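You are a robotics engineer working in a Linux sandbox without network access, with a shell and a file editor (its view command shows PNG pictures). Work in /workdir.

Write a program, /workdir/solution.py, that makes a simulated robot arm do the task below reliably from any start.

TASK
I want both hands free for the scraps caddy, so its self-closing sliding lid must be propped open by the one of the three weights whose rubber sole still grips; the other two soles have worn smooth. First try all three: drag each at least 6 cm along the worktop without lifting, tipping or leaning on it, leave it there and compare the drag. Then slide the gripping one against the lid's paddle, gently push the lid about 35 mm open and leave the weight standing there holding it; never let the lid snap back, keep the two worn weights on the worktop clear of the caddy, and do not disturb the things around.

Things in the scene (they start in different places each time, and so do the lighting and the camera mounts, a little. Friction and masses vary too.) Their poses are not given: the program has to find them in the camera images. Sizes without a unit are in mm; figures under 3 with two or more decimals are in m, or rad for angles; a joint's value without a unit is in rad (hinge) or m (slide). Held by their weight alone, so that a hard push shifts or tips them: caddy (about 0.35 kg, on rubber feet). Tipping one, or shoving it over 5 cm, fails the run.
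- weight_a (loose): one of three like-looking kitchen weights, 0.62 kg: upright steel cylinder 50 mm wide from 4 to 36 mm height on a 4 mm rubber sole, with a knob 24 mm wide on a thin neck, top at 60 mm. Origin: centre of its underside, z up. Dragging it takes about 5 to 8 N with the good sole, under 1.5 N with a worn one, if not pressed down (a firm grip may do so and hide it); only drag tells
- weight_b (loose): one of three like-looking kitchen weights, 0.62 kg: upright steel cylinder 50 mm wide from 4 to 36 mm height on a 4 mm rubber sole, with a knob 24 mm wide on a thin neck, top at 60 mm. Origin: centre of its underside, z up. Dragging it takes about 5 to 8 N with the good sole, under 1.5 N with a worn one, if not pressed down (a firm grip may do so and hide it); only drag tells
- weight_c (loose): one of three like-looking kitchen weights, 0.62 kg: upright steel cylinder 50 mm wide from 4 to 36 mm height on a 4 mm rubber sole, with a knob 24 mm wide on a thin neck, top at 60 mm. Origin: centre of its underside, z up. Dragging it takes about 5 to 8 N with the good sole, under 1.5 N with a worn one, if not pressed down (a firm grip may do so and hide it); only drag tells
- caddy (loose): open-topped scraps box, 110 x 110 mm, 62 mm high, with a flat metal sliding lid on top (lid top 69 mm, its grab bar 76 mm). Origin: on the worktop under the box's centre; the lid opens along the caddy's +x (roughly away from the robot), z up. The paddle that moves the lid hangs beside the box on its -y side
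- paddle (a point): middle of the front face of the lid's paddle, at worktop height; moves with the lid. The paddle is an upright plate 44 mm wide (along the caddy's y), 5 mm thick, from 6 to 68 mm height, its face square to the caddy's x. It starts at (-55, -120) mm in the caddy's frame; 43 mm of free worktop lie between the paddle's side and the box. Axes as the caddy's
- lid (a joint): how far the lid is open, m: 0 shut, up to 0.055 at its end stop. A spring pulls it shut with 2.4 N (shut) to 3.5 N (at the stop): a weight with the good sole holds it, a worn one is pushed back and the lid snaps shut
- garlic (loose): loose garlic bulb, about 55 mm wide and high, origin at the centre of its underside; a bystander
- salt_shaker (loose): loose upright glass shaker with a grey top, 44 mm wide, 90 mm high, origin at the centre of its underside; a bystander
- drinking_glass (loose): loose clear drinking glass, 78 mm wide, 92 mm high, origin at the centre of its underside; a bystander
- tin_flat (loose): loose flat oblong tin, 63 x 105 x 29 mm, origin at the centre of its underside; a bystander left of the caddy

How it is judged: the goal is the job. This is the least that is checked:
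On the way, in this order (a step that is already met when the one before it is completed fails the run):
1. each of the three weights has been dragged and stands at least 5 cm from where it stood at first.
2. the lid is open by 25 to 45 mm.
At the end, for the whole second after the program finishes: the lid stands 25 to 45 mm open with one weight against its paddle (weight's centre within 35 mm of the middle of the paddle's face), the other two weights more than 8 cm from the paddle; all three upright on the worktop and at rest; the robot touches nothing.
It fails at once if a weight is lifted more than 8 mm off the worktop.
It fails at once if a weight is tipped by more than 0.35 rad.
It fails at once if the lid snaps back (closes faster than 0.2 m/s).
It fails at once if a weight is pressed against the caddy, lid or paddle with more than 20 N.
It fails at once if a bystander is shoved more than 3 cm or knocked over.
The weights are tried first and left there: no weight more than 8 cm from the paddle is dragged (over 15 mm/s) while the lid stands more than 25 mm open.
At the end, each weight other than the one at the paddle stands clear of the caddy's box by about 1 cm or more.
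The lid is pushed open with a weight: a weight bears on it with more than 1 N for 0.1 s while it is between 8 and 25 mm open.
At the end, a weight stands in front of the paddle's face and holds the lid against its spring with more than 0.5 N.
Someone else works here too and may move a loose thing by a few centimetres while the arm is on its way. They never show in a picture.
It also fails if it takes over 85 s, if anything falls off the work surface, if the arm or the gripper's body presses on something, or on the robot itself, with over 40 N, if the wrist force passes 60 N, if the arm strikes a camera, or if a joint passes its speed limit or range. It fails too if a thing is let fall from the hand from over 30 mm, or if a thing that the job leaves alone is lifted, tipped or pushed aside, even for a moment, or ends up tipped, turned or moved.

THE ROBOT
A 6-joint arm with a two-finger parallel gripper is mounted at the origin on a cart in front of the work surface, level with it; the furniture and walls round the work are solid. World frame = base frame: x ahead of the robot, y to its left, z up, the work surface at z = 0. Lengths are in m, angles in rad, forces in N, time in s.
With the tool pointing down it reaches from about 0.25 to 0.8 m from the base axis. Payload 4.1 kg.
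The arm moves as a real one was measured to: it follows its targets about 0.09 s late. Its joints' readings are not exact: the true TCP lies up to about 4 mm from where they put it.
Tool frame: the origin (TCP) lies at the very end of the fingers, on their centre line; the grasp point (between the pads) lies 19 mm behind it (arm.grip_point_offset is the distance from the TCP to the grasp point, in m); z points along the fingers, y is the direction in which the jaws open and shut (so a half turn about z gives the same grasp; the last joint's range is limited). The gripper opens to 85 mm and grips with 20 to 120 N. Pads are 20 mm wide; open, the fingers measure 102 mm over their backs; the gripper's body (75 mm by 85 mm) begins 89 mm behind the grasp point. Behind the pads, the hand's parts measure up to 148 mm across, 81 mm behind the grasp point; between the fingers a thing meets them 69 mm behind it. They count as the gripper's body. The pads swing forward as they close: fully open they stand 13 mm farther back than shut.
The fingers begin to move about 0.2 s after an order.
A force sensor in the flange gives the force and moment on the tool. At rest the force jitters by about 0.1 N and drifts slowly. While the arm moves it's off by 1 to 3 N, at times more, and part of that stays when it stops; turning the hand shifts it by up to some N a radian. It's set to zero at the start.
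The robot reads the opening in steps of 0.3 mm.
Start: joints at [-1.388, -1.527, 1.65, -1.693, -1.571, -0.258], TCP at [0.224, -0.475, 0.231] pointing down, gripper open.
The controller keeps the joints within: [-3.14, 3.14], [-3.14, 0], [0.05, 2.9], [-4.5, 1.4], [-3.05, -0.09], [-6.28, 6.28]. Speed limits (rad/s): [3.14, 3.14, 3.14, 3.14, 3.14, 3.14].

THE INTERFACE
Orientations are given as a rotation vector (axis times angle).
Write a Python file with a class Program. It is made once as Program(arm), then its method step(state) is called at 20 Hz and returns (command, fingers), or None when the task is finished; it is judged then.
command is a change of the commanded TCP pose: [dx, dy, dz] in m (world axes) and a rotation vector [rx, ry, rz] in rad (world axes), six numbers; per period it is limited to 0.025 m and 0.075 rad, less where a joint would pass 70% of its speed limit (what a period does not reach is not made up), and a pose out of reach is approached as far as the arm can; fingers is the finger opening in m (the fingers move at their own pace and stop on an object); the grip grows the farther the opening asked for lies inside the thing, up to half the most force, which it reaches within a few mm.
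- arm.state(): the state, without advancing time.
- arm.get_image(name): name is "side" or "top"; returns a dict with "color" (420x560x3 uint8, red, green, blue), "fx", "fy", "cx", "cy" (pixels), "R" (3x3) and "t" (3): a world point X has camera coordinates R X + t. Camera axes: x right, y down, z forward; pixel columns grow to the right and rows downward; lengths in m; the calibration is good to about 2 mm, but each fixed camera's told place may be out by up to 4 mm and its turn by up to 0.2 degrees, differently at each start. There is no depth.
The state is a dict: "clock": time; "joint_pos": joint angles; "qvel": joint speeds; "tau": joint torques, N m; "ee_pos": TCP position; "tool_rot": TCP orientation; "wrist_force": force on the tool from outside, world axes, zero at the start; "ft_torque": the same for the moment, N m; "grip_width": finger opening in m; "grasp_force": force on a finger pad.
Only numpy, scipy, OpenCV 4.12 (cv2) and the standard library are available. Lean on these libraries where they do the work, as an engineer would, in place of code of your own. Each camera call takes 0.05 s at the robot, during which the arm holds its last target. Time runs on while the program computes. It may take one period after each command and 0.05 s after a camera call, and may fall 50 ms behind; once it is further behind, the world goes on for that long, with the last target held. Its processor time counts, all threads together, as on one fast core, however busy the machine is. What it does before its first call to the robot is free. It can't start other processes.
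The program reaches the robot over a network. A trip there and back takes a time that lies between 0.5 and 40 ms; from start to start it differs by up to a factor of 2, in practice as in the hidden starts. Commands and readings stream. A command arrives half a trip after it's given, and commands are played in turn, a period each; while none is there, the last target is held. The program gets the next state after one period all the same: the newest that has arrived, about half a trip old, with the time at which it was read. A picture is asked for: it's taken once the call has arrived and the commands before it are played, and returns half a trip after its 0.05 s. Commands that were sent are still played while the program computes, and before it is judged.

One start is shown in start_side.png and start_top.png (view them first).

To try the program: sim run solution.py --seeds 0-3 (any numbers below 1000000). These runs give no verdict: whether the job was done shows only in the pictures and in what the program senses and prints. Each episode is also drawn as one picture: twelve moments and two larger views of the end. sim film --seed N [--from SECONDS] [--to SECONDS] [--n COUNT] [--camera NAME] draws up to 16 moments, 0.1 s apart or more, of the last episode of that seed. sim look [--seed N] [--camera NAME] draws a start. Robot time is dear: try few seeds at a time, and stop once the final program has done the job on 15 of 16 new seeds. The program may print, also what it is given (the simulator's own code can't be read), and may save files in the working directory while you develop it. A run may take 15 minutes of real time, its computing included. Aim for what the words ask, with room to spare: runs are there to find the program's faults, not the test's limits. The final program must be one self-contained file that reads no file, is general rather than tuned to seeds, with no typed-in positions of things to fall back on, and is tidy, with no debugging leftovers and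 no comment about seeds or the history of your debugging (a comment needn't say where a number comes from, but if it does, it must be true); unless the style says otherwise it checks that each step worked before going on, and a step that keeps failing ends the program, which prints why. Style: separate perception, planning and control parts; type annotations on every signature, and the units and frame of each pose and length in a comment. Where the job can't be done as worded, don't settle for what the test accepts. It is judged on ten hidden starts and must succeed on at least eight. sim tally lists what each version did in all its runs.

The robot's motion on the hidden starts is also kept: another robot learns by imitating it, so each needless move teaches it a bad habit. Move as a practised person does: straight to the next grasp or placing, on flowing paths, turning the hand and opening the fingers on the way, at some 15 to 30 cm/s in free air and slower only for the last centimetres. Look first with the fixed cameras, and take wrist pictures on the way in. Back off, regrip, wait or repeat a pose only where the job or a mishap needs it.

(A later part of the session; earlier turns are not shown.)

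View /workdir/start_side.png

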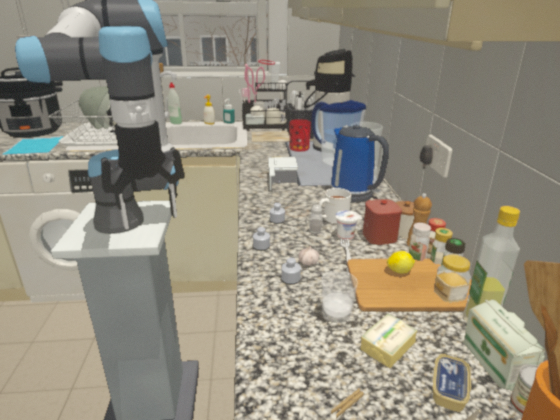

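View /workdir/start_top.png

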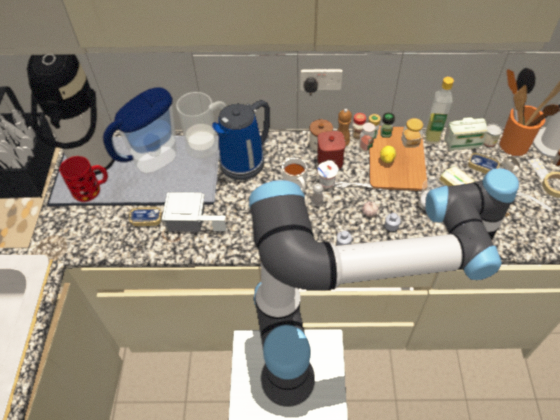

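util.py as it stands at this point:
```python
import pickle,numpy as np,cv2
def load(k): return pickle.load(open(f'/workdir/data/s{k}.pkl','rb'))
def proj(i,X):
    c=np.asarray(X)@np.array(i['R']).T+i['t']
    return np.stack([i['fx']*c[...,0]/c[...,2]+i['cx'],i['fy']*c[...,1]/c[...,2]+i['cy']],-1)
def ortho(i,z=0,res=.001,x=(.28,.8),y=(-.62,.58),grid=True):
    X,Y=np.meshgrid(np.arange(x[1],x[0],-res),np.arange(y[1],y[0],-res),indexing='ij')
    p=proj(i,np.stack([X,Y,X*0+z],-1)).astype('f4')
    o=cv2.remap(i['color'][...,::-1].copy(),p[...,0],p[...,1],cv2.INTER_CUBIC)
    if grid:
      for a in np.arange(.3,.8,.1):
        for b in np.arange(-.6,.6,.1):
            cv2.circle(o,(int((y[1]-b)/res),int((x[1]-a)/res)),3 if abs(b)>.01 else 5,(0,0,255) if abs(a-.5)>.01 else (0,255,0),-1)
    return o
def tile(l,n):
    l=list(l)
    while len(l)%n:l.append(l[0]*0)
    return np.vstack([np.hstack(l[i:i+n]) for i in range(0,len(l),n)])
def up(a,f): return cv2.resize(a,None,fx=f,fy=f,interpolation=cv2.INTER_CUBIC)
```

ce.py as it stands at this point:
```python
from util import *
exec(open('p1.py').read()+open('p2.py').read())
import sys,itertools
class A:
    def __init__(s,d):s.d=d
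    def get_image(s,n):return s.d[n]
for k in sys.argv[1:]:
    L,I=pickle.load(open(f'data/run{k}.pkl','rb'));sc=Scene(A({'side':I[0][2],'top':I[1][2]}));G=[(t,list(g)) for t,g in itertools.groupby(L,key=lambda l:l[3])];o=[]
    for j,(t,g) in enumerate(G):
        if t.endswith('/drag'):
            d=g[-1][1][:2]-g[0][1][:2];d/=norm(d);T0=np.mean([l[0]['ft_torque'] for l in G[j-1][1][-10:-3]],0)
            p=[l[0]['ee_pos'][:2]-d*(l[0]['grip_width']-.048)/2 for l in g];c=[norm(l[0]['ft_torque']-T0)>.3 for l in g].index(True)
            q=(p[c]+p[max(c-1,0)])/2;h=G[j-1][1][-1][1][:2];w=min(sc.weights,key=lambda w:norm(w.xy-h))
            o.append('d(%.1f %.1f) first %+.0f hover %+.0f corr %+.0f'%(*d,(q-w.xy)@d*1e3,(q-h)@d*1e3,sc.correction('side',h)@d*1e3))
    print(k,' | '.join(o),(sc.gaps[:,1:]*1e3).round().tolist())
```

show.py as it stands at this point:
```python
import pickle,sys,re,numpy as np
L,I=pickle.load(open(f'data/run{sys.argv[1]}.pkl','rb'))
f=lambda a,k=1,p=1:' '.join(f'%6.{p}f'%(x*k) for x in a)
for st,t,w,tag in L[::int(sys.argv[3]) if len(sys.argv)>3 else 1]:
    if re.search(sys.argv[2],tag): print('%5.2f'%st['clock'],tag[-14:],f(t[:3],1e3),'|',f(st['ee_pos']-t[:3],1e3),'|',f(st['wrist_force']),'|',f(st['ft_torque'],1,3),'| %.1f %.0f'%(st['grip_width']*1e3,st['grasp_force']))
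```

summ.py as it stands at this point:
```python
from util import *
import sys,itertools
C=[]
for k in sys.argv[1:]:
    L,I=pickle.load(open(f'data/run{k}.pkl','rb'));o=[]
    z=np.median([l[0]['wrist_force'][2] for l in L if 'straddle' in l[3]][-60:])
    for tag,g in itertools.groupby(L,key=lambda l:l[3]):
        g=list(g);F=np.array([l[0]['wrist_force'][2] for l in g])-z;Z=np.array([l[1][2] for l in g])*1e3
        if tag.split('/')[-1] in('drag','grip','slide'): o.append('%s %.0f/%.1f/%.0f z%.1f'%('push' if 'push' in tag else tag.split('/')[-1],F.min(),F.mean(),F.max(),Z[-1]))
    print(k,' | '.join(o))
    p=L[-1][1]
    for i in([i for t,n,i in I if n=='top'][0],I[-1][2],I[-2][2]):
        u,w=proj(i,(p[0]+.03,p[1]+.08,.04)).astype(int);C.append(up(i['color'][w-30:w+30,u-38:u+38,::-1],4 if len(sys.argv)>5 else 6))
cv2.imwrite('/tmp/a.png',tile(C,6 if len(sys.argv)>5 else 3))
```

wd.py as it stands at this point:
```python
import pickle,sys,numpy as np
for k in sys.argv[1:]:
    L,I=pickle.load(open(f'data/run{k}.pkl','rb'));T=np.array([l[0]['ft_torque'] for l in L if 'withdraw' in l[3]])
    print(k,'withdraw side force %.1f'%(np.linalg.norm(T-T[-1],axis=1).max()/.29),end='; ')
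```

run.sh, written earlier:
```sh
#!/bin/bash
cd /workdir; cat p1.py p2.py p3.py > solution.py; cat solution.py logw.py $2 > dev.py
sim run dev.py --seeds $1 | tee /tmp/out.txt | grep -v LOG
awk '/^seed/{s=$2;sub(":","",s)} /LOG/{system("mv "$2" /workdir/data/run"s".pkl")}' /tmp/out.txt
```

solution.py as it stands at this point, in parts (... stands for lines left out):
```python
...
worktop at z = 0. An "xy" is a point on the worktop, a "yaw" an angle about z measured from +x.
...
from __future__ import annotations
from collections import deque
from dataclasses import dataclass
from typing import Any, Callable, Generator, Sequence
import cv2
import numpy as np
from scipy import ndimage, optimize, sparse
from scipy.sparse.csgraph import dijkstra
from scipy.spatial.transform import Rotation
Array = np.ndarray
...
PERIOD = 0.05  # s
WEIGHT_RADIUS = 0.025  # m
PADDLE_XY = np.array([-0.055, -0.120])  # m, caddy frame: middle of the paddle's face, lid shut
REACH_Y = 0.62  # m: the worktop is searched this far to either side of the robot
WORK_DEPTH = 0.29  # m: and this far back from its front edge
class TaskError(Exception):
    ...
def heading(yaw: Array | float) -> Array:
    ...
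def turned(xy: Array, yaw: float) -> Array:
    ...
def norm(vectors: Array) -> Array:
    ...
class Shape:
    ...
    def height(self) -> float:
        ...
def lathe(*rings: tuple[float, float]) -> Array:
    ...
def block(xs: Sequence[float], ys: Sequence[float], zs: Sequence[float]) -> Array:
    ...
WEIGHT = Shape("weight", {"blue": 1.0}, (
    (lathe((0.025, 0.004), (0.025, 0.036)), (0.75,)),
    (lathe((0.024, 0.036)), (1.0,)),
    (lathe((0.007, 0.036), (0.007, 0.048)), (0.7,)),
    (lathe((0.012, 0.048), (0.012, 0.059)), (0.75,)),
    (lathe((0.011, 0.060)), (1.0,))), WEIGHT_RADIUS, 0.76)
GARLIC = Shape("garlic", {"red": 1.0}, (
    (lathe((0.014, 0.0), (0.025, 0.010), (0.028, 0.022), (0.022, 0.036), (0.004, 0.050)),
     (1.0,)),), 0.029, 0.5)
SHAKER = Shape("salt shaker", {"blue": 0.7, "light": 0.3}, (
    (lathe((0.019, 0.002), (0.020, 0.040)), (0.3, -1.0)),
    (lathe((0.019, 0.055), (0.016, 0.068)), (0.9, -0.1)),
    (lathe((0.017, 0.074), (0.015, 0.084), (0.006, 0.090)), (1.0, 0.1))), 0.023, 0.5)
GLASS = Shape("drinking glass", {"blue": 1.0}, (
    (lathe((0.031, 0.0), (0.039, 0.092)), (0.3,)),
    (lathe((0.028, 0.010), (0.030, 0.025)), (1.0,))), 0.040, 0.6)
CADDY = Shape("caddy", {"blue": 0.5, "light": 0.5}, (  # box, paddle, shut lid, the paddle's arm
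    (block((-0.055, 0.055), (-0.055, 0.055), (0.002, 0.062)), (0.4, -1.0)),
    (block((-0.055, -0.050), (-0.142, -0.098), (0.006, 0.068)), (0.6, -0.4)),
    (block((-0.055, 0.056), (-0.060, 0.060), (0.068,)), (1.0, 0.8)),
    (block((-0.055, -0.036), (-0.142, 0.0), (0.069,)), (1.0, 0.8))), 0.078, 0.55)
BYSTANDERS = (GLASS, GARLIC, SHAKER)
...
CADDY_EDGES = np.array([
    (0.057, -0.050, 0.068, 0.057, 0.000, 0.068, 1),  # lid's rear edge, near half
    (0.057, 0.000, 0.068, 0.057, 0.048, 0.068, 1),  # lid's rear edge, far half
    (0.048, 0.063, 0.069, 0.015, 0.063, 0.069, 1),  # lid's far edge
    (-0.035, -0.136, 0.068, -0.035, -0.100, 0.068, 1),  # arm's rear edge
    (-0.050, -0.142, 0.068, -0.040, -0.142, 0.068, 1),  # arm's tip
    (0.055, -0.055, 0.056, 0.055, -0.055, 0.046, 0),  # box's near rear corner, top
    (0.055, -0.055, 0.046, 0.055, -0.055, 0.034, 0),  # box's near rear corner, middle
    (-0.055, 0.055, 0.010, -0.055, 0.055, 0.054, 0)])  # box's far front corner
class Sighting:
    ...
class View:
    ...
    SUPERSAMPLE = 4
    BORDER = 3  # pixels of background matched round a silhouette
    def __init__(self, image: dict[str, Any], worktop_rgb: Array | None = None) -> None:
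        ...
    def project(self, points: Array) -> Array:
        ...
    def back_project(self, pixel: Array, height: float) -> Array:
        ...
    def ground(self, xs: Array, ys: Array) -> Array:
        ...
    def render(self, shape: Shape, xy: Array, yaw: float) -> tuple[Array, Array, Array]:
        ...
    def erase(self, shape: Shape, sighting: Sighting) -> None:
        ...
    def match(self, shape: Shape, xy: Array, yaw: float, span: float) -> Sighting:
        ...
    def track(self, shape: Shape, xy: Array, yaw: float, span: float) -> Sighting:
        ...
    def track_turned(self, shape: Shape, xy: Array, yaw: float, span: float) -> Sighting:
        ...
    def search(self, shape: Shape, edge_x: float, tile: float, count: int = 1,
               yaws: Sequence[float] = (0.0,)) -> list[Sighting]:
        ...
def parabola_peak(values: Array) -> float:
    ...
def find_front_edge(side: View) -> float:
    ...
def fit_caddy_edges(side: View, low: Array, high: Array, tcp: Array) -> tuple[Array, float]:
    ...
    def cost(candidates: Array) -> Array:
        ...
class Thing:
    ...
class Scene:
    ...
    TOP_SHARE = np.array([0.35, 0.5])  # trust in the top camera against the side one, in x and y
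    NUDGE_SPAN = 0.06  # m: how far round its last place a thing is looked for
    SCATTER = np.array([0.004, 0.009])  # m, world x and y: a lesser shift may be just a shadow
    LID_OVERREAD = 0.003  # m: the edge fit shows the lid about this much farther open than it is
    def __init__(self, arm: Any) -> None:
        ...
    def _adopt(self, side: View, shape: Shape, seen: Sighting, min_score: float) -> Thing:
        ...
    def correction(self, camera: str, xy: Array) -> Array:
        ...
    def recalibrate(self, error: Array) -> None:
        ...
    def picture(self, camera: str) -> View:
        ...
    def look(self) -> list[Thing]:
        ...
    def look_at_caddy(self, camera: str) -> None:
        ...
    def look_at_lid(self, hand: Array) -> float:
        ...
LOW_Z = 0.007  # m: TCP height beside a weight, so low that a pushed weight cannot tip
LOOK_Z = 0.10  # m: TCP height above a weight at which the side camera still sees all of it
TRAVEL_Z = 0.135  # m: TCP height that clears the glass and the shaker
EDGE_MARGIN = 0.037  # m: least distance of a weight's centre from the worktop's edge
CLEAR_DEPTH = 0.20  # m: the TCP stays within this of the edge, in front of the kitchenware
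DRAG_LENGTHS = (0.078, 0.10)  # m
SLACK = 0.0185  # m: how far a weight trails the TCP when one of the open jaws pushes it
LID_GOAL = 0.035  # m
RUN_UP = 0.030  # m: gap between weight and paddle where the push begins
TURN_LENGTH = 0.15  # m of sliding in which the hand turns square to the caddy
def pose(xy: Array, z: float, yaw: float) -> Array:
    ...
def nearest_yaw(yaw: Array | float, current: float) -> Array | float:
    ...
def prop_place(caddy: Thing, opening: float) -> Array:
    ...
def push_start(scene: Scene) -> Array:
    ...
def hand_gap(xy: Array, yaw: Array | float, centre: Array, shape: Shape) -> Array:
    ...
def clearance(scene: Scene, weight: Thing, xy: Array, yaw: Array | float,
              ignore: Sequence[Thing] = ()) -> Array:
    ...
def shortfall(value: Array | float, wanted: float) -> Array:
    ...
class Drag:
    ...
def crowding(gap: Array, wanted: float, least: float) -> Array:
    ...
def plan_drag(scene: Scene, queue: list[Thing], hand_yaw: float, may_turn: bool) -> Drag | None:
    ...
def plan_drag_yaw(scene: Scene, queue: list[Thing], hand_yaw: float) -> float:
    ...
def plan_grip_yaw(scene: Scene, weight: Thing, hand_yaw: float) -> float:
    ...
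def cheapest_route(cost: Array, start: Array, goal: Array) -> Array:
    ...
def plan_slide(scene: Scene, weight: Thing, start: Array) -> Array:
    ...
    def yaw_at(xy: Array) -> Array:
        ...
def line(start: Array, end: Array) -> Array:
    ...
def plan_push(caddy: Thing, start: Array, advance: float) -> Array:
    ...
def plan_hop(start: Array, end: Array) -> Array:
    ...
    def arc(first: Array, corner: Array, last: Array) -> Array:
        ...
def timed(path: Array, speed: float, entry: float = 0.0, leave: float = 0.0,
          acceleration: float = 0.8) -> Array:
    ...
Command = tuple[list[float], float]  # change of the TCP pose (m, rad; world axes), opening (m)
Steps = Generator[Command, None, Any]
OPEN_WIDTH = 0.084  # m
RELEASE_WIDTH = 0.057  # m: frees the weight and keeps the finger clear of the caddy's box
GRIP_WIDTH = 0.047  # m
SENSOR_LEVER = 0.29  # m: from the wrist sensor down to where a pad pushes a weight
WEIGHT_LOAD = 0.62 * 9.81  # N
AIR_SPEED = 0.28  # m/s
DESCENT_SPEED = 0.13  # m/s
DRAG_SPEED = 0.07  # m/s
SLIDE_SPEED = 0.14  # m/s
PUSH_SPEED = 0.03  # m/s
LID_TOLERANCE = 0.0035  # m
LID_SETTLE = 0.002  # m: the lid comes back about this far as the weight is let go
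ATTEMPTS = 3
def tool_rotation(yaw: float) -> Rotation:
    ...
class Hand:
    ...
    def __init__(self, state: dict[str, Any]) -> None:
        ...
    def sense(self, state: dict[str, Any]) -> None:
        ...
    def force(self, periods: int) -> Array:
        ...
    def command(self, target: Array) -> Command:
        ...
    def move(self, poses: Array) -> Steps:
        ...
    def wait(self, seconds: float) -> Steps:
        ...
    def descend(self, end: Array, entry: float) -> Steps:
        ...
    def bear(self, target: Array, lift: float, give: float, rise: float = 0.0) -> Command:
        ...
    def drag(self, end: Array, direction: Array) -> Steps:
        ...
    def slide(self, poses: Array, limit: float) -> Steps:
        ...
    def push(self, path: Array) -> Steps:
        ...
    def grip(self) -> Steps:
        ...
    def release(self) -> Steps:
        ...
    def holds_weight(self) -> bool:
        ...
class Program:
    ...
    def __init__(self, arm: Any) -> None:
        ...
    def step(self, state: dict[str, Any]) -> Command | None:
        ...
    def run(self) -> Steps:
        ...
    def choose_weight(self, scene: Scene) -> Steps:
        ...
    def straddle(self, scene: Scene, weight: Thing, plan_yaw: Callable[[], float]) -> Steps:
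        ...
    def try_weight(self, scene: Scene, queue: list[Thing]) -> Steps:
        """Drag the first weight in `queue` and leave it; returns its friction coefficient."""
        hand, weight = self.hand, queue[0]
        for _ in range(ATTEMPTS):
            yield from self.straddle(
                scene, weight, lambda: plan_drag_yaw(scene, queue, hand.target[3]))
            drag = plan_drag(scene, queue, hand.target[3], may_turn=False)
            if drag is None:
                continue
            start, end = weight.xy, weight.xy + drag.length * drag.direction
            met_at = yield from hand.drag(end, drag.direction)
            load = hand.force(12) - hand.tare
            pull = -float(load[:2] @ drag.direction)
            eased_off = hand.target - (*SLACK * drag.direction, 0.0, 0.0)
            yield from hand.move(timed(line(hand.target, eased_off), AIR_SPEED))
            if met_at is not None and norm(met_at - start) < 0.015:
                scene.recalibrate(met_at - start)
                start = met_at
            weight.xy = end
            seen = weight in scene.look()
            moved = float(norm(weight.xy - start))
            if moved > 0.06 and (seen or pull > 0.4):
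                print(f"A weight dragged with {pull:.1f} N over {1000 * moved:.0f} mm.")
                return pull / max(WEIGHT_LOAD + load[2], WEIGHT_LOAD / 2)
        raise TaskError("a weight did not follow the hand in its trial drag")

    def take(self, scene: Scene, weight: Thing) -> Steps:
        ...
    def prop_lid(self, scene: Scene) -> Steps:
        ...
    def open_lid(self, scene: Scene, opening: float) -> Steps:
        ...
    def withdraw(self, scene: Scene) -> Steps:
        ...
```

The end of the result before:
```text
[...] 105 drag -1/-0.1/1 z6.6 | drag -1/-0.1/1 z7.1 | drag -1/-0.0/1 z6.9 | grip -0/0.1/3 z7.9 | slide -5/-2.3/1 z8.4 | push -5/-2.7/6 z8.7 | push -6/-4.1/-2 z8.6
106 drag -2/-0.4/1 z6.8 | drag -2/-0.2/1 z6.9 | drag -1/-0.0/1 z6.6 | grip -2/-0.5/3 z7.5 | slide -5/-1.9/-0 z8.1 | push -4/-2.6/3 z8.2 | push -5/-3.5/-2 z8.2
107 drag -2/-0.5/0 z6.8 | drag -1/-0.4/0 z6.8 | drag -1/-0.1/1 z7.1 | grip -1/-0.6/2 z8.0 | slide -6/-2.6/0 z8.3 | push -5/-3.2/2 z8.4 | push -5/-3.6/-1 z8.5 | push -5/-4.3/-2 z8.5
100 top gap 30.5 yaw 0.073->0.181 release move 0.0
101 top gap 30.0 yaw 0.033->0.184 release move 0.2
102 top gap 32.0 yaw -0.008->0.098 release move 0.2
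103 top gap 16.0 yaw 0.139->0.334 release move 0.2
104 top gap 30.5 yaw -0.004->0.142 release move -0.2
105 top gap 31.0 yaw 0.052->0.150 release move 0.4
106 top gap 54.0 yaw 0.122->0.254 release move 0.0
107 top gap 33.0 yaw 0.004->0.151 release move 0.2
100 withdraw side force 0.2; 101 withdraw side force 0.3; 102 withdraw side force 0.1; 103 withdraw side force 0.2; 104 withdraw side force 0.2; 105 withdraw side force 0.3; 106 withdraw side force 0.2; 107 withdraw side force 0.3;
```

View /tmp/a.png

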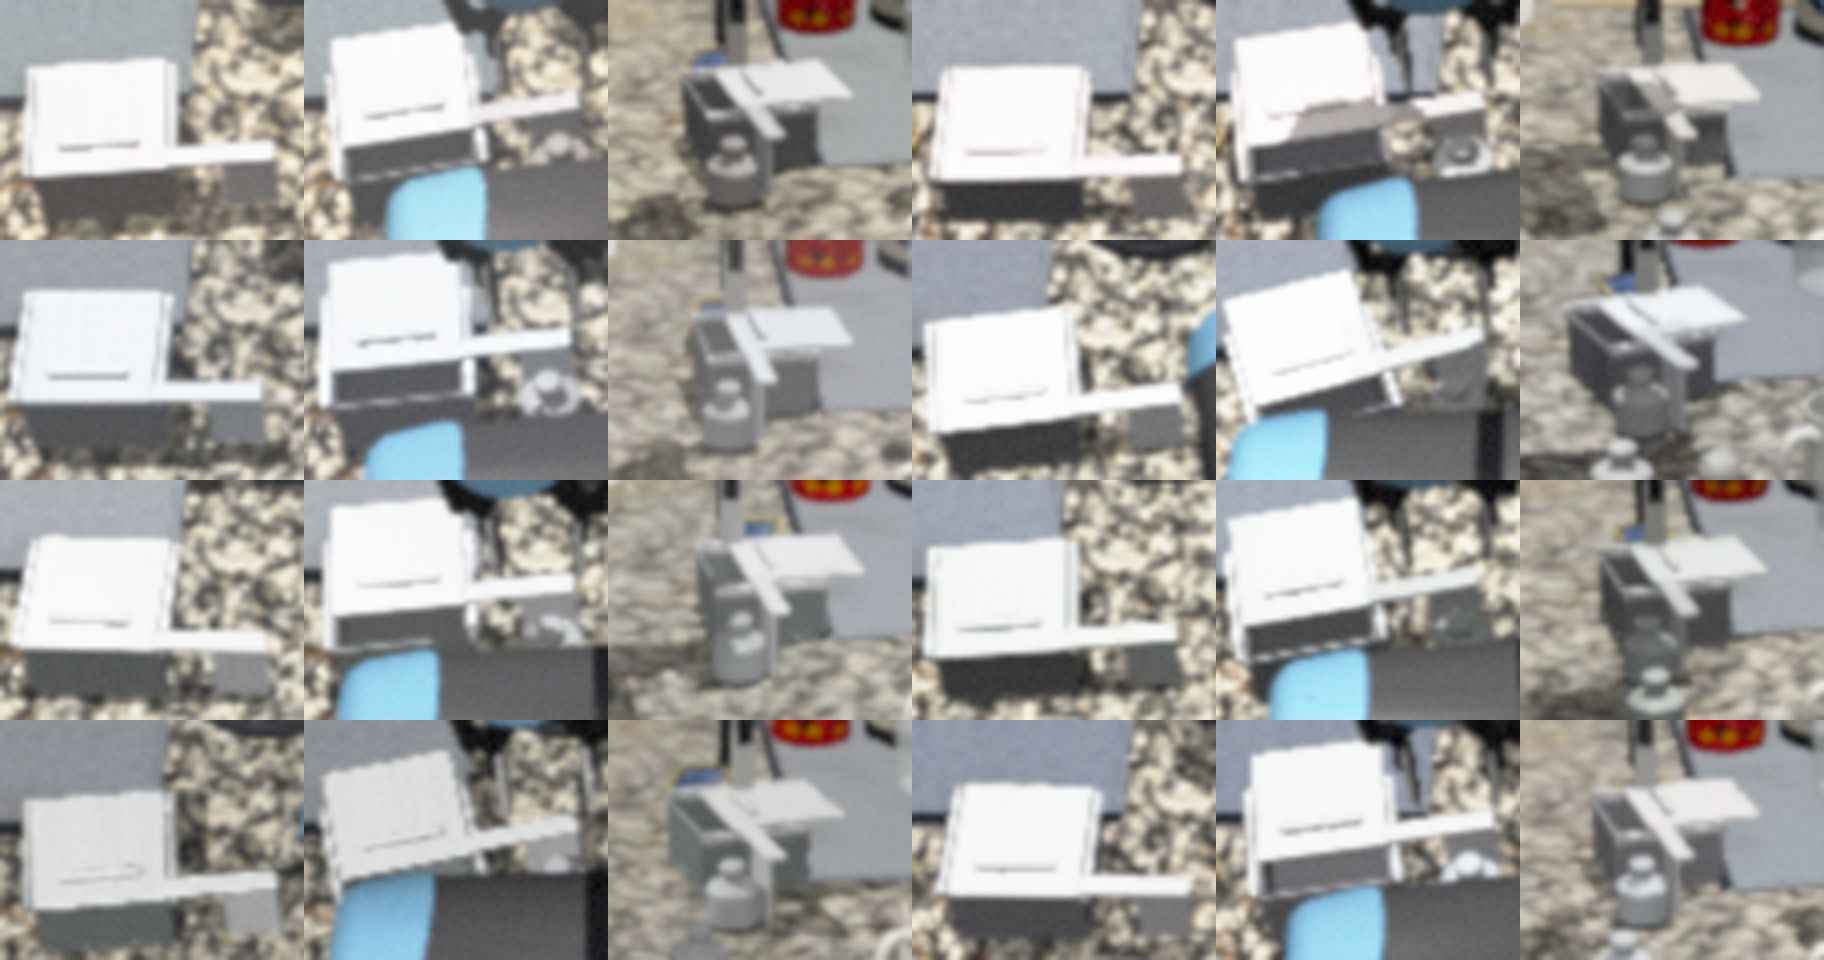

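```bash
cd /workdir; cat > disp.py <<'E'
from util import *
from solution import *
import sys,itertools
class A:
    def __init__(s,d):s.d=d
    def get_image(s,n):return s.d[n]
for k in sys.argv[1:]:
    L,I=pickle.load(open(f'data/run{k}.pkl','rb'));sc=Scene(A({'side':I[0][2],'top':I[1][2]}));G=[list(g) for t,g in itertools.groupby(L,key=lambda l:l[3]) if t.endswith('/drag')];o=[]
    V=[(t,View(i,sc.worktop_rgb[n])) for t,n,i in I if n=='side'];tg=[l[0]['clock'] for l in L if 'grip' in l[3]][0]
    for g in G:
        a,b=g[0][1][:2],g[-1][1][:2];d=(b-a)/norm(b-a);b=b-SLACK*d;c=sc.correction('side',a)
        s0=[v for t,v in V if t<g[0][0]['clock']][-1].track(WEIGHT,a-c,0,.02)
        s1=max((v.track(WEIGHT,b-c,0,.035) for t,v in V if t>g[-1][0]['clock']),key=lambda s:s.score)
        m=s1.xy-s0.xy;T=np.mean([l[0]['ft_torque'] for l in g[-12:]],0)-np.mean([l[0]['ft_torque'] for l in g[:6]],0)
        o.append('ang %.0f moved %.0f side %+.0f off %+.0f'%(np.degrees(np.arctan2(d[1],d[0])),norm(m)*1e3,(d[0]*m[1]-d[1]*m[0])*1e3,T[2]/norm(T[:2])*290))
    B=[norm(V[-1][1].track(b.shape,b.xy-sc.correction('side',b.xy),0,.006).xy-V[0][1].track(b.shape,b.xy-sc.correction('side',b.xy),0,.006).xy)*1e3 for b in sc.bystanders]
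    print(k,' | '.join(o),'byst',np.round(B,1))
E
python3 disp.py {40..44} {100..107}; python3 ce.py 103; python3 show.py 103 'try_weight/drag' 2 | head -21|cut -c1-125
```

```text
40 ang 48 moved 82 side -0 off +4 | ang 70 moved 80 side +1 off +4 | ang 82 moved 73 side +1 off +3 byst [0.2 0.2 0.6]
41 ang 82 moved 82 side +0 off -3 | ang 82 moved 82 side +0 off -4 | ang 82 moved 103 side +1 off -0 byst [0.6 0.1 0.4]
42 ang 59 moved 85 side +1 off -13 | ang 59 moved 101 side -0 off -8 | ang -121 moved 80 side -0 off +10 byst [2.2 0.3 1.1]
43 ang 59 moved 80 side +0 off +11 | ang 70 moved 79 side -1 off +6 | ang 70 moved 77 side -0 off +7 byst [2.1 0.2 0.2]
44 ang 37 moved 77 side +0 off +1 | ang 59 moved 74 side -1 off +2 | ang 82 moved 74 side -0 off -0 byst [0.4 0.1 0.2]
100 ang 48 moved 73 side +4 off +5 | ang 82 moved 74 side +0 off -1 | ang 93 moved 76 side +0 off +0 byst [0.1 0.1 1. ]
101 ang 70 moved 76 side +2 off -15 | ang 59 moved 75 side -0 off -5 | ang 93 moved 78 side +1 off -6 byst [0.  0.6 1.8]
102 ang 37 moved 73 side -2 off +6 | ang 48 moved 77 side +1 off +2 | ang 70 moved 77 side -0 off +0 byst [0.1 0.1 0.5]
103 ang 37 moved 68 side -20 off -36 | ang 14 moved 74 side -4 off -18 | ang 93 moved 85 side +1 off -8 byst [0.  0.4 2.4]
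104 ang 59 moved 76 side +2 off -1 | ang 59 moved 78 side +1 off -0 | ang 82 moved 80 side +1 off -2 byst [3.3 0.3 0.2]
105 ang 59 moved 70 side -1 off -9 | ang 82 moved 81 side +2 off -14 | ang 82 moved 74 side +1 off +1 byst [1.  0.1 0.8]
106 ang 59 moved 71 side +1 off +3 | ang 93 moved 75 side +1 off +6 | ang 138 moved 77 side +0 off +4 byst [1.3 0.3 0.8]
107 ang 48 moved 70 side +0 off +17 | ang 70 moved 75 side +1 off +4 | ang 82 moved 77 side +1 off +3 byst [0.1 0.4 0.9]
103 d(0.8 0.6) first -5 hover -5 corr -0 | d(1.0 0.2) first -5 hover +3 corr +1 | d(-0.0 1.0) first -12 hover -10 corr -1 [[2.0, -3.0], [6.0, -5.0], [3.0, -4.0]]
 3.64 ry_weight/drag  451.1  -17.5    7.0 |   -0.5   -0.2    1.4 |    0.5    0.6    0.1 | -0.003 -0.007  0.012 | 83.9 0
 3.74 ry_weight/drag  451.8  -16.9    7.0 |   -1.1   -0.6    0.0 |    0.1    0.4    0.2 |  0.015  0.021 -0.004 | 83.9 0
 3.84 ry_weight/drag  453.2  -15.9    7.0 |   -1.8   -1.3   -0.0 |    0.3    0.8    0.3 |  0.012  0.013 -0.004 | 83.9 0
 3.94 ry_weight/drag  455.1  -14.5    7.0 |   -2.6   -1.9   -0.0 |    0.6    0.1    0.1 |  0.027 -0.021  0.011 | 83.9 0
 4.04 ry_weight/drag  457.6  -12.7    7.0 |   -3.4   -2.5    0.0 |   -0.7   -0.1   -0.8 |  0.004  0.028 -0.018 | 83.9 0
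 4.14 ry_weight/drag  460.6  -10.5    7.0 |   -4.2   -3.1    0.0 |    0.4   -0.3    0.2 |  0.003 -0.010 -0.002 | 83.9 0
 4.24 ry_weight/drag  464.1   -7.8    7.0 |   -5.0   -3.7    0.0 |   -0.1    0.6    0.0 |  0.013  0.024 -0.022 | 83.9 0
 4.34 ry_weight/drag  468.2   -4.8    7.0 |   -6.0   -4.4   -0.1 |   -2.1   -0.7    0.5 | -0.223  0.419 -0.047 | 83.9 1
 4.44 ry_weight/drag  472.9   -1.4    7.0 |   -6.8   -5.0   -0.1 |   -1.8   -0.8   -0.0 | -0.246  0.500 -0.056 | 83.9 1
 4.54 ry_weight/drag  478.1    2.5    7.0 |   -7.6   -5.6   -0.1 |   -2.2   -0.8   -1.2 | -0.205  0.484 -0.067 | 83.9 1
 4.64 ry_weight/drag  483.6    6.6    7.0 |   -8.2   -6.0   -0.1 |   -1.6   -0.5   -0.2 | -0.229  0.482 -0.036 | 83.9 1
 4.74 ry_weight/drag  489.2   10.7    6.9 |   -8.4   -6.1   -0.1 |   -1.5   -0.7   -0.6 | -0.153  0.495 -0.047 | 83.9 1
 4.84 ry_weight/drag  494.7   14.8    6.9 |   -8.4   -6.1   -0.1 |   -2.3   -0.9    0.5 | -0.208  0.523 -0.059 | 83.9 1
 4.94 ry_weight/drag  500.3   18.9    6.8 |   -8.4   -6.1   -0.0 |   -2.8   -0.7   -1.4 | -0.132  0.518 -0.073 | 83.9 1
 5.04 ry_weight/drag  505.8   23.0    6.8 |   -8.4   -6.1   -0.1 |   -2.1   -1.0    0.4 | -0.131  0.482 -0.048 | 83.9 1
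 5.14 ry_weight/drag  511.4   27.1    6.8 |   -8.4   -6.1   -0.1 |   -2.5   -1.0   -0.2 | -0.117  0.492 -0.047 | 83.9 1
 5.24 ry_weight/drag  516.9   31.2    6.8 |   -8.4   -6.1   -0.1 |   -1.6    0.3   -0.3 | -0.002  0.457 -0.073 | 83.9 1
 5.34 ry_weight/drag  522.4   35.3    6.8 |   -8.4   -6.1   -0.1 |   -2.5   -0.0    0.5 | -0.036  0.457 -0.073 | 83.9 1
 5.44 ry_weight/drag  527.5   39.1    6.8 |   -7.9   -5.7   -0.1 |   -1.2    0.5   -0.1 | -0.033  0.390 -0.070 | 83.9 1
 8.38 ry_weight/drag  456.5 -190.2    7.0 |   -0.4    0.1    4.0 |   -1.3   -2.1   -0.3 | -0.047  0.023  0.018 | 83.9 0
 8.47 ry_weight/drag  457.0 -190.1    7.0 |   -0.8   -0.0    0.3 |   -0.1   -1.2    0.5 | -0.063  0.033  0.041 | 83.9 0
```

```bash
cd /workdir; ./run.sh 108-115 | grep -v drawn | sed 's/A weight dragged with//' ; md5sum solution.py; python3 summ.py {108..115}; python3 truth.py {108..115}; python3 wd.py {108..115}; echo; python3 disp.py {108..115}
```

View /tmp/a.png

```text
seed 108: ran (31.68 s, 0.33 s of it while the program computed)
  peaks (forces smoothed over 0.04 s; joint_speed as a share of its limit): {'wrist_N': 7.45, 'joint_speed': 0.35}; upsets: ['weight_a was moved 27 mm at 2.0 s']
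  printed:
      2.7 look () MOVED weight [479, -17] [-16, -23]
      felt [-2, -3]  1.9 N over 104 mm.
      felt [-1, -1]  4.2 N over 101 mm.
      felt [0, 1]  2.2 N over 77 mm.
      W [[513, -120], [506, -283], [513, 46]] B [[593, -495], [586, -273], [613, -124]] C [548, 345, 18] gap 26 edge 44
      c=1.59  26.0 lid 7.9 shift [8, 7] 130 hand in caddy [13, 1]
      c=1.83  27.5 lid 36.8 shift [0, 0] -1 hand in caddy [42, 1]
      c=1.84  28.1 lid 34.9 shift [0, 0] 10 hand in caddy [41, 2]
      c=1.85  29.0 lid 34.7 shift [0, 0] -5 hand in caddy [42, 1]
    Done: the weight holds the lid 35 mm open.
      c=1.85  30.2 lid 34.5 shift [0, 0] -1 hand in caddy [42, 2]
seed 109: ran (30.22 s, 0.32 s of it while the program computed)
  peaks (forces smoothed over 0.04 s; joint_speed as a share of its limit): {'wrist_N': 7.11, 'joint_speed': 0.25}
  printed:
      felt [0, 0]  4.2 N over 78 mm.
      felt [-1, -2]  1.7 N over 80 mm.
      felt [0, 0]  2.1 N over 78 mm.
      W [[507, 45], [476, -304], [500, -117]] B [[600, -501], [589, -271], [609, -109]] C [548, 316, -66] gap 76 edge 40
      c=1.57  24.4 lid 4.7 shift [7, 2] 157 hand in caddy [12, 7]
      c=1.78  26.0 lid 36.8 shift [1, -2] -5 hand in caddy [44, 10]
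      c=1.80  26.6 lid 34.8 shift [-1, 0] 18 hand in caddy [44, 10]
      c=1.79  27.5 lid 34.8 shift [0, 0] -1 hand in caddy [44, 10]
    Done: the weight holds the lid 35 mm open.
      c=1.79  28.8 lid 34.7 shift [0, 0] 1 hand in caddy [44, 10]
seed 110: ran (30.09 s, 0.34 s of it while the program computed)
  peaks (forces smoothed over 0.04 s; joint_speed as a share of its limit): {'wrist_N': 9.98, 'joint_speed': 0.23}
  printed:
      felt [0, 3]  2.2 N over 75 mm.
      7.6 look () MOVED weight [521, 40] [-1, -11]
      felt [0, -2]  4.6 N over 80 mm.
      felt [-1, -2]  2.3 N over 80 mm.
      W [[518, -123], [519, 27], [491, -292]] B [[515, -479], [616, -271], [612, -111]] C [545, 298, 121] gap 28 edge 48
      c=1.60  24.6 lid 15.9 shift [5, -3] 69 hand in caddy [25, 7]
      c=1.55  25.9 lid 36.4 shift [-1, -2] 16 hand in caddy [45, 10]
      c=1.50  26.5 lid 34.6 shift [-1, -1] 28 hand in caddy [44, 12]
      c=1.51  27.4 lid 34.6 shift [0, 1] -2 hand in caddy [44, 11]
    Done: the weight holds the lid 35 mm open.
      c=1.51  28.6 lid 34.7 shift [0, -1] 1 hand in caddy [44, 12]
seed 111: ran (28.77 s, 0.38 s of it while the program computed)
  peaks (forces smoothed over 0.04 s; joint_speed as a share of its limit): {'wrist_N': 7.54, 'joint_speed': 0.38}
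  printed:
      felt [0, 0]  1.7 N over 74 mm.
      felt [0, -2]  1.9 N over 80 mm.
      felt [0, 0]  4.2 N over 78 mm.
      W [[514, -128], [508, 21], [464, -298]] B [[532, -515], [616, -286], [622, -125]] C [557, 337, 78] gap 28 edge 40
      c=1.58  23.7 lid 29.5 shift [-2, -2] 39 hand in caddy [35, 4]
      c=1.58  24.6 lid 37.3 shift [2, 1] -28 hand in caddy [44, 2]
      c=1.60  25.1 lid 33.8 shift [-2, -1] 29 hand in caddy [42, 4]
      c=1.60  26.1 lid 33.6 shift [0, 0] 1 hand in caddy [42, 4]
    Done: the weight holds the lid 34 mm open.
      c=1.60  27.3 lid 33.7 shift [0, 0] 1 hand in caddy [42, 4]
seed 112: ran (29.62 s, 0.38 s of it while the program computed)
  peaks (forces smoothed over 0.04 s; joint_speed as a share of its limit): {'wrist_N': 9.06, 'joint_speed': 0.24}
  printed:
      felt [2, 3]  3.6 N over 75 mm.
      felt [-1, -1]  1.9 N over 101 mm.
      felt [-1, -2]  2.2 N over 80 mm.
      W [[506, 44], [477, -281], [500, -109]] B [[559, -496], [578, -284], [592, -128]] C [553, 336, 130] gap 68 edge 72
      c=1.79  24.4 lid 20.7 shift [3, -13] 67 hand in caddy [28, 16]
      c=1.74  25.5 lid 36.9 shift [0, -3] -1 hand in caddy [46, 19]
      c=1.70  26.0 lid 34.7 shift [-1, 1] 23 hand in caddy [44, 18]
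      c=1.71  27.0 lid 35.4 shift [0, -1] -3 hand in caddy [44, 19]
    Done: the weight holds the lid 35 mm open.
      c=1.72  28.2 lid 35.0 shift [0, 1] 1 hand in caddy [44, 19]
seed 113: ran (29.39 s, 0.33 s of it while the program computed)
  peaks (forces smoothed over 0.04 s; joint_speed as a share of its limit): {'wrist_N': 14.35, 'joint_speed': 0.42}
  printed:
      felt [-1, -1]  4.2 N over 80 mm.
      felt [-1, -2]  2.2 N over 80 mm.
      felt [0, -2]  2.4 N over 80 mm.
      17.6 look () MOVED weight [506, 29] [-2, -10]
      W [[504, 19], [457, -297], [503, -105]] B [[512, -499], [618, -285], [588, -102]] C [546, 280, 165] gap 42 edge 75
      c=1.93  24.1 lid 19.6 shift [4, -3] 79 hand in caddy [25, 7]
      c=1.89  25.2 lid 37.9 shift [-1, -1] 6 hand in caddy [42, 8]
      c=1.89  25.8 lid 34.3 shift [0, 0] 24 hand in caddy [40, 9]
      c=1.89  26.7 lid 34.8 shift [0, 0] -12 hand in caddy [41, 8]
    Done: the weight holds the lid 35 mm open.
      c=1.89  27.9 lid 34.5 shift [0, 0] 1 hand in caddy [41, 8]
seed 114: ran (29.85 s, 0.38 s of it while the program computed)
  peaks (forces smoothed over 0.04 s; joint_speed as a share of its limit): {'wrist_N': 7.48, 'joint_speed': 0.23}
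  printed:
      felt [-1, -4]  1.9 N over 82 mm.
      felt [0, 0]  1.9 N over 78 mm.
      felt [0, 0]  4.0 N over 78 mm.
      W [[522, -301], [536, 43], [513, -115]] B [[560, -519], [625, -281], [599, -123]] C [549, 344, -60] gap 27 edge 41
      c=1.70  24.1 lid 9.8 shift [8, 1] 107 hand in caddy [16, 5]
      c=1.78  25.6 lid 35.1 shift [-2, 2] 38 hand in caddy [40, 4]
      c=1.83  26.2 lid 32.3 shift [0, 0] 1 hand in caddy [40, 4]
      c=1.96  27.2 lid 32.9 shift [1, 0] -17 hand in caddy [42, 4]
    Done: the weight holds the lid 33 mm open.
      c=1.97  28.4 lid 32.6 shift [0, 1] -2 hand in caddy [42, 2]
seed 115: ran (29.85 s, 0.33 s of it while the program computed)
  peaks (forces smoothed over 0.04 s; joint_speed as a share of its limit): {'wrist_N': 12.92, 'joint_speed': 0.25}
  printed:
      felt [-1, -2]  4.8 N over 80 mm.
      felt [-1, -2]  2.3 N over 102 mm.
      felt [0, 0]  2.5 N over 78 mm.
      W [[511, 31], [494, -120], [523, -290]] B [[502, -522], [622, -273], [601, -105]] C [547, 292, 109] gap 67 edge 63
      c=2.02  24.3 lid 13.0 shift [6, -1] 108 hand in caddy [19, 8]
      c=2.00  25.7 lid 38.0 shift [1, 0] -34 hand in caddy [46, 7]
      c=2.02  26.2 lid 36.3 shift [0, 0] 14 hand in caddy [44, 7]
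      c=2.01  27.2 lid 35.8 shift [0, 1] 0 hand in caddy [44, 6]
    Done: the weight holds the lid 36 mm open.
      c=2.01  28.4 lid 36.5 shift [0, -1] -8 hand in caddy [45, 7]
8 run
9674d89f54d0ad6d2b995cc3cfc089cb  solution.py
108 drag -2/-0.4/1 z6.7 | drag -1/-0.2/1 z6.7 | drag -1/-0.0/1 z6.9 | grip -2/-0.0/3 z8.1 | slide -5/-3.0/-0 z8.3 | push -5/-3.2/1 z8.5 | push -6/-3.9/-2 z8.5
109 drag -1/0.1/1 z6.7 | drag -2/-0.2/1 z6.9 | drag -1/0.3/2 z6.9 | grip -1/1.0/6 z8.2 | slide -4/-2.5/0 z8.5 | push -5/-3.0/1 z8.6 | push -5/-3.3/-1 z8.6
110 drag -2/-0.5/1 z6.8 | drag -1/-0.2/1 z6.9 | drag -2/-0.4/1 z6.9 | grip -2/-0.3/4 z8.0 | slide -6/-3.0/-0 z8.4 | push -5/-3.2/4 z8.6 | push -6/-4.5/-3 z8.6
111 drag -2/-0.6/2 z6.7 | drag -1/-0.1/1 z7.0 | drag -1/-0.1/1 z6.7 | grip -1/0.1/3 z7.7 | slide -5/-2.4/0 z8.1 | push -5/-2.7/2 z8.3 | push -7/-4.2/-3 z8.3
112 drag -2/-0.1/1 z7.0 | drag -1/0.1/1 z6.9 | drag -1/0.5/2 z6.8 | grip -2/1.3/6 z8.3 | slide -4/-2.6/1 z8.6 | push -5/-3.0/0 z8.8 | push -6/-4.3/-2 z8.8
113 drag -1/0.1/3 z7.2 | drag -1/-0.1/1 z7.0 | drag -1/0.1/1 z6.9 | grip -2/2.9/10 z8.4 | slide -4/-2.0/-0 z8.7 | push -5/-2.1/12 z9.0 | push -6/-3.7/-1 z9.0
114 drag -1/-0.1/1 z6.8 | drag -2/-0.3/1 z6.9 | drag -1/-0.0/1 z6.8 | grip -1/-0.2/3 z7.8 | slide -5/-2.2/1 z8.4 | push -5/-2.8/1 z8.6 | push -5/-3.6/-2 z8.6
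115 drag -1/-0.1/3 z6.7 | drag -1/-0.2/1 z6.7 | drag -2/-0.1/1 z6.6 | grip -2/1.6/8 z8.3 | slide -4/-2.5/-0 z8.6 | push -6/-2.7/10 z8.9 | push -6/-4.2/-2 z8.8
108 top gap 30.5 yaw 0.018->0.159 release move 0.0
109 top gap 30.0 yaw -0.066->0.114 release move 0.0
110 top gap 32.5 yaw 0.121->0.236 release move -0.2
111 top gap 29.0 yaw 0.078->0.158 release move 0.0
112 top gap 32.5 yaw 0.130->0.222 release move -0.4
113 top gap 30.0 yaw 0.165->0.272 release move 0.0
114 top gap 29.5 yaw -0.060->0.074 release move -0.2
115 top gap 32.5 yaw 0.109->0.213 release move -0.2
108 withdraw side force 0.1; 109 withdraw side force 0.3; 110 withdraw side force 0.2; 111 withdraw side force 0.2; 112 withdraw side force 0.2; 113 withdraw side force 0.2; 114 withdraw side force 0.1; 115 withdraw side force 0.2; 
108 ang 59 moved 103 side -0 off +1 | ang 59 moved 99 side -1 off +3 | ang 93 moved 78 side -0 off -1 byst [0.2 0.2 0.6]
109 ang 48 moved 78 side +1 off +2 | ang 59 moved 80 side +2 off -2 | ang 70 moved 78 side +1 off -5 byst [0.3 0.3 2.2]
110 ang 82 moved 70 side -0 off -11 | ang 82 moved 73 side -0 off -3 | ang 70 moved 77 side +1 off -5 byst [1.1 0.7 1.3]
111 ang 48 moved 76 side +2 off +2 | ang 82 moved 75 side -0 off +3 | ang 82 moved 75 side +0 off +2 byst [0.2 0.2 4.8]
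112 ang 59 moved 72 side -1 off +8 | ang 59 moved 97 side -2 off +8 | ang 70 moved 77 side -0 off +5 byst [0.2 0.3 1.4]
113 ang 37 moved 75 side -1 off +3 | ang 70 moved 80 side +2 off +7 | ang 82 moved 79 side +1 off +2 byst [0.1 0.1 0.8]
114 ang 70 moved 82 side +1 off +5 | ang 70 moved 78 side +2 off +2 | ang 70 moved 76 side +0 off +3 byst [0.1 0.3 1. ]
115 ang 48 moved 77 side +0 off +3 | ang 59 moved 100 side +2 off +3 | ang 70 moved 77 side +1 off -1 byst [0.2 0.3 0.7]
```

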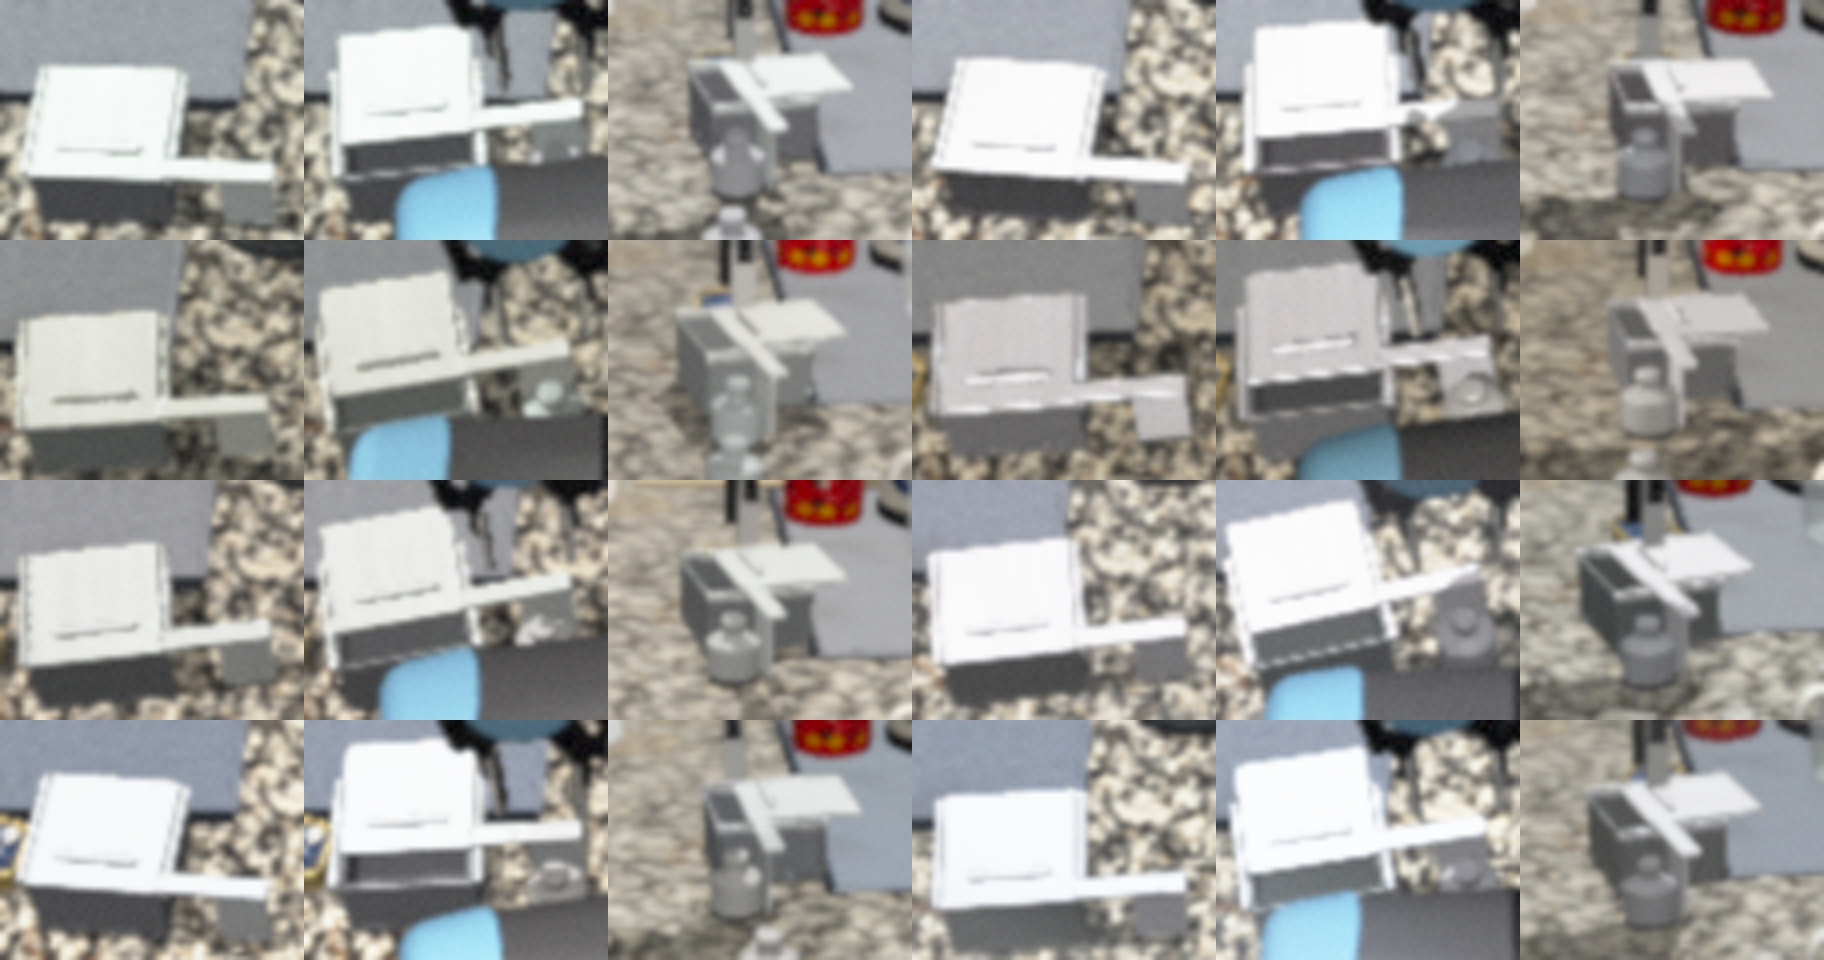

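```bash
cd /workdir; sim run solution.py --seeds 200 | tee /tmp/o; cp $(grep -o '/workdir/pics.*png' /tmp/o) /tmp/f.png; mkdir -p dev; for f in *.py run.sh; do [ $f != solution.py ] && mv $f dev/; done; mv data dev/; rm -rf __pycache__; ls; sim tally
```

View /tmp/f.png

```text
seed 200: ran (29.1 s, 0.36 s of it while the program computed)
  peaks (forces smoothed over 0.04 s; joint_speed as a share of its limit): {'wrist_N': 13.69, 'joint_speed': 0.24}
  printed:
    A weight dragged with 4.5 N over 80 mm.
    A weight dragged with 2.5 N over 80 mm.
    A weight dragged with 2.1 N over 80 mm.
    Done: the weight holds the lid 36 mm open.
seed 200 drawn, picture: /workdir/pics/film_59_200.png
1 run
dev
pics
solution.py
start_side.png
start_top.png
version 1, cap.py: 8 runs, on seeds 0-7; peak wrist force 0 N, highest fall 0 mm, largest shift of a thing to be left alone 1 mm
version 2, dev.py: 1 runs, on seeds 0; peak wrist force 18 N, highest fall 0 mm, largest shift of a thing to be left alone 1 mm
version 3, dev.py: 4 runs, on seeds 0-3; peak wrist force 47 N, highest fall 0 mm, largest shift of a thing to be left alone 1 mm
version 4, dev.py: 2 runs, on seeds 2-3; peak wrist force 18 N, highest fall 0 mm, largest shift of a thing to be left alone 1 mm
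version 5, dev.py: 6 runs, on seeds 10-15; peak wrist force 18 N, highest fall 0 mm, largest shift of a thing to be left alone 1 mm
version 6, dev.py: 3 runs, on seeds 11,13-14; peak wrist force 19 N, highest fall 0 mm, largest shift of a thing to be left alone 6 mm
version 7, dev.py: 6 runs, on seeds 20-25; peak wrist force 16 N, highest fall 0 mm, largest shift of a thing to be left alone 1 mm
version 8, dev.py: 6 runs, on seeds 20,23,30-33; peak wrist force 16 N, highest fall 0 mm, largest shift of a thing to be left alone 1 mm
version 9, dev.py: 6 runs, on seeds 30,40-44; peak wrist force 10 N, highest fall 0 mm, largest shift of a thing to be left alone 1 mm
version 10, dev.py: 16 runs, on seeds 100-115; peak wrist force 14 N, highest fall 0 mm, largest shift of a thing to be left alone 1 mm
version 11, solution.py as it stands: 1 runs, on seeds 200; peak wrist force 14 N, highest fall 0 mm, largest shift of a thing to be left alone 1 mm
```

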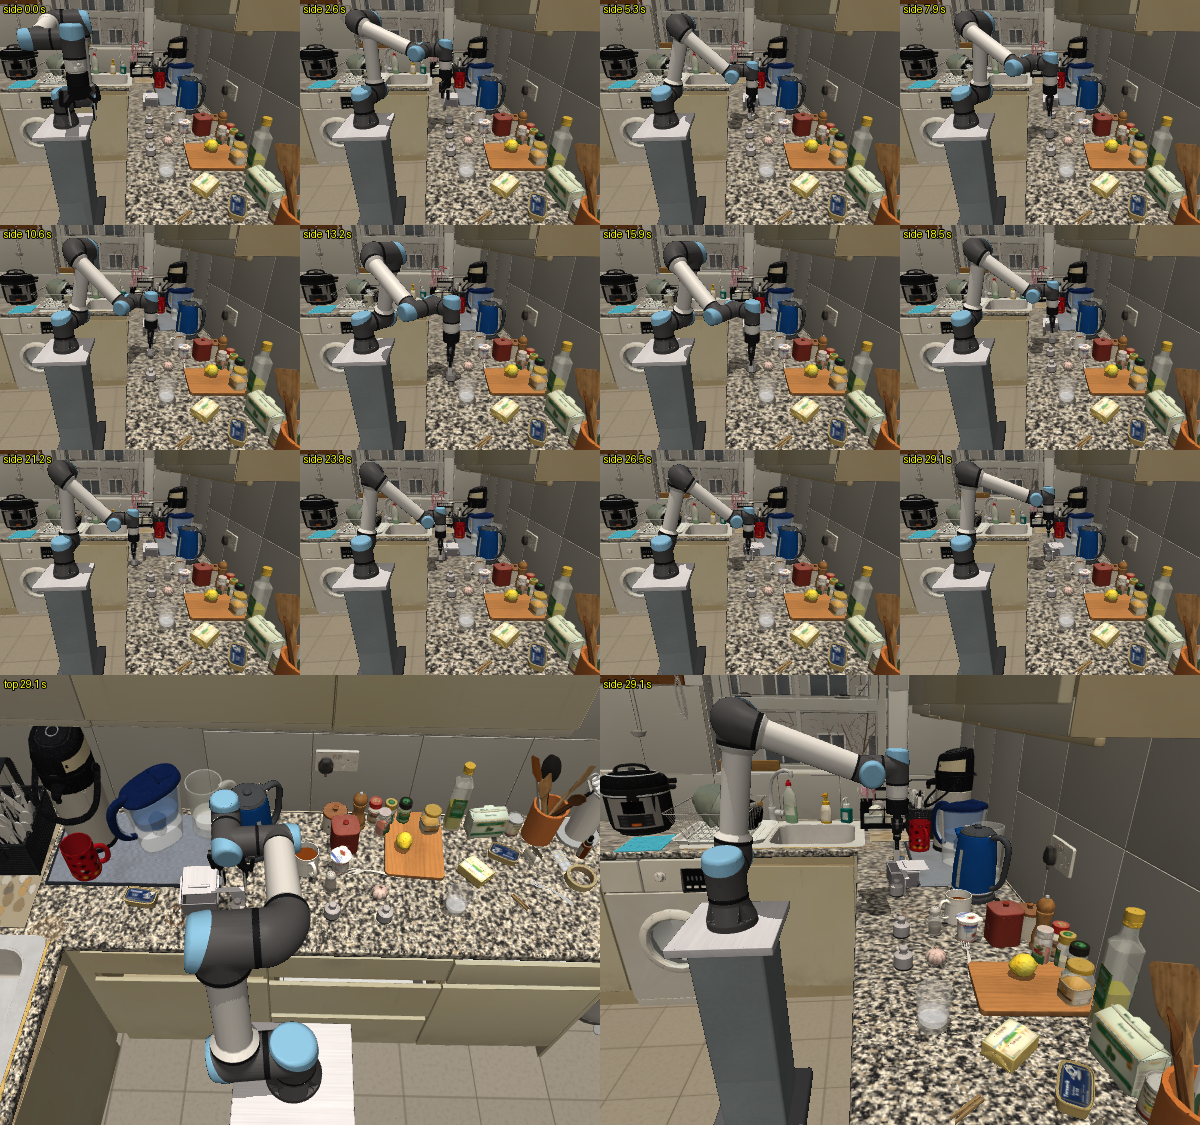

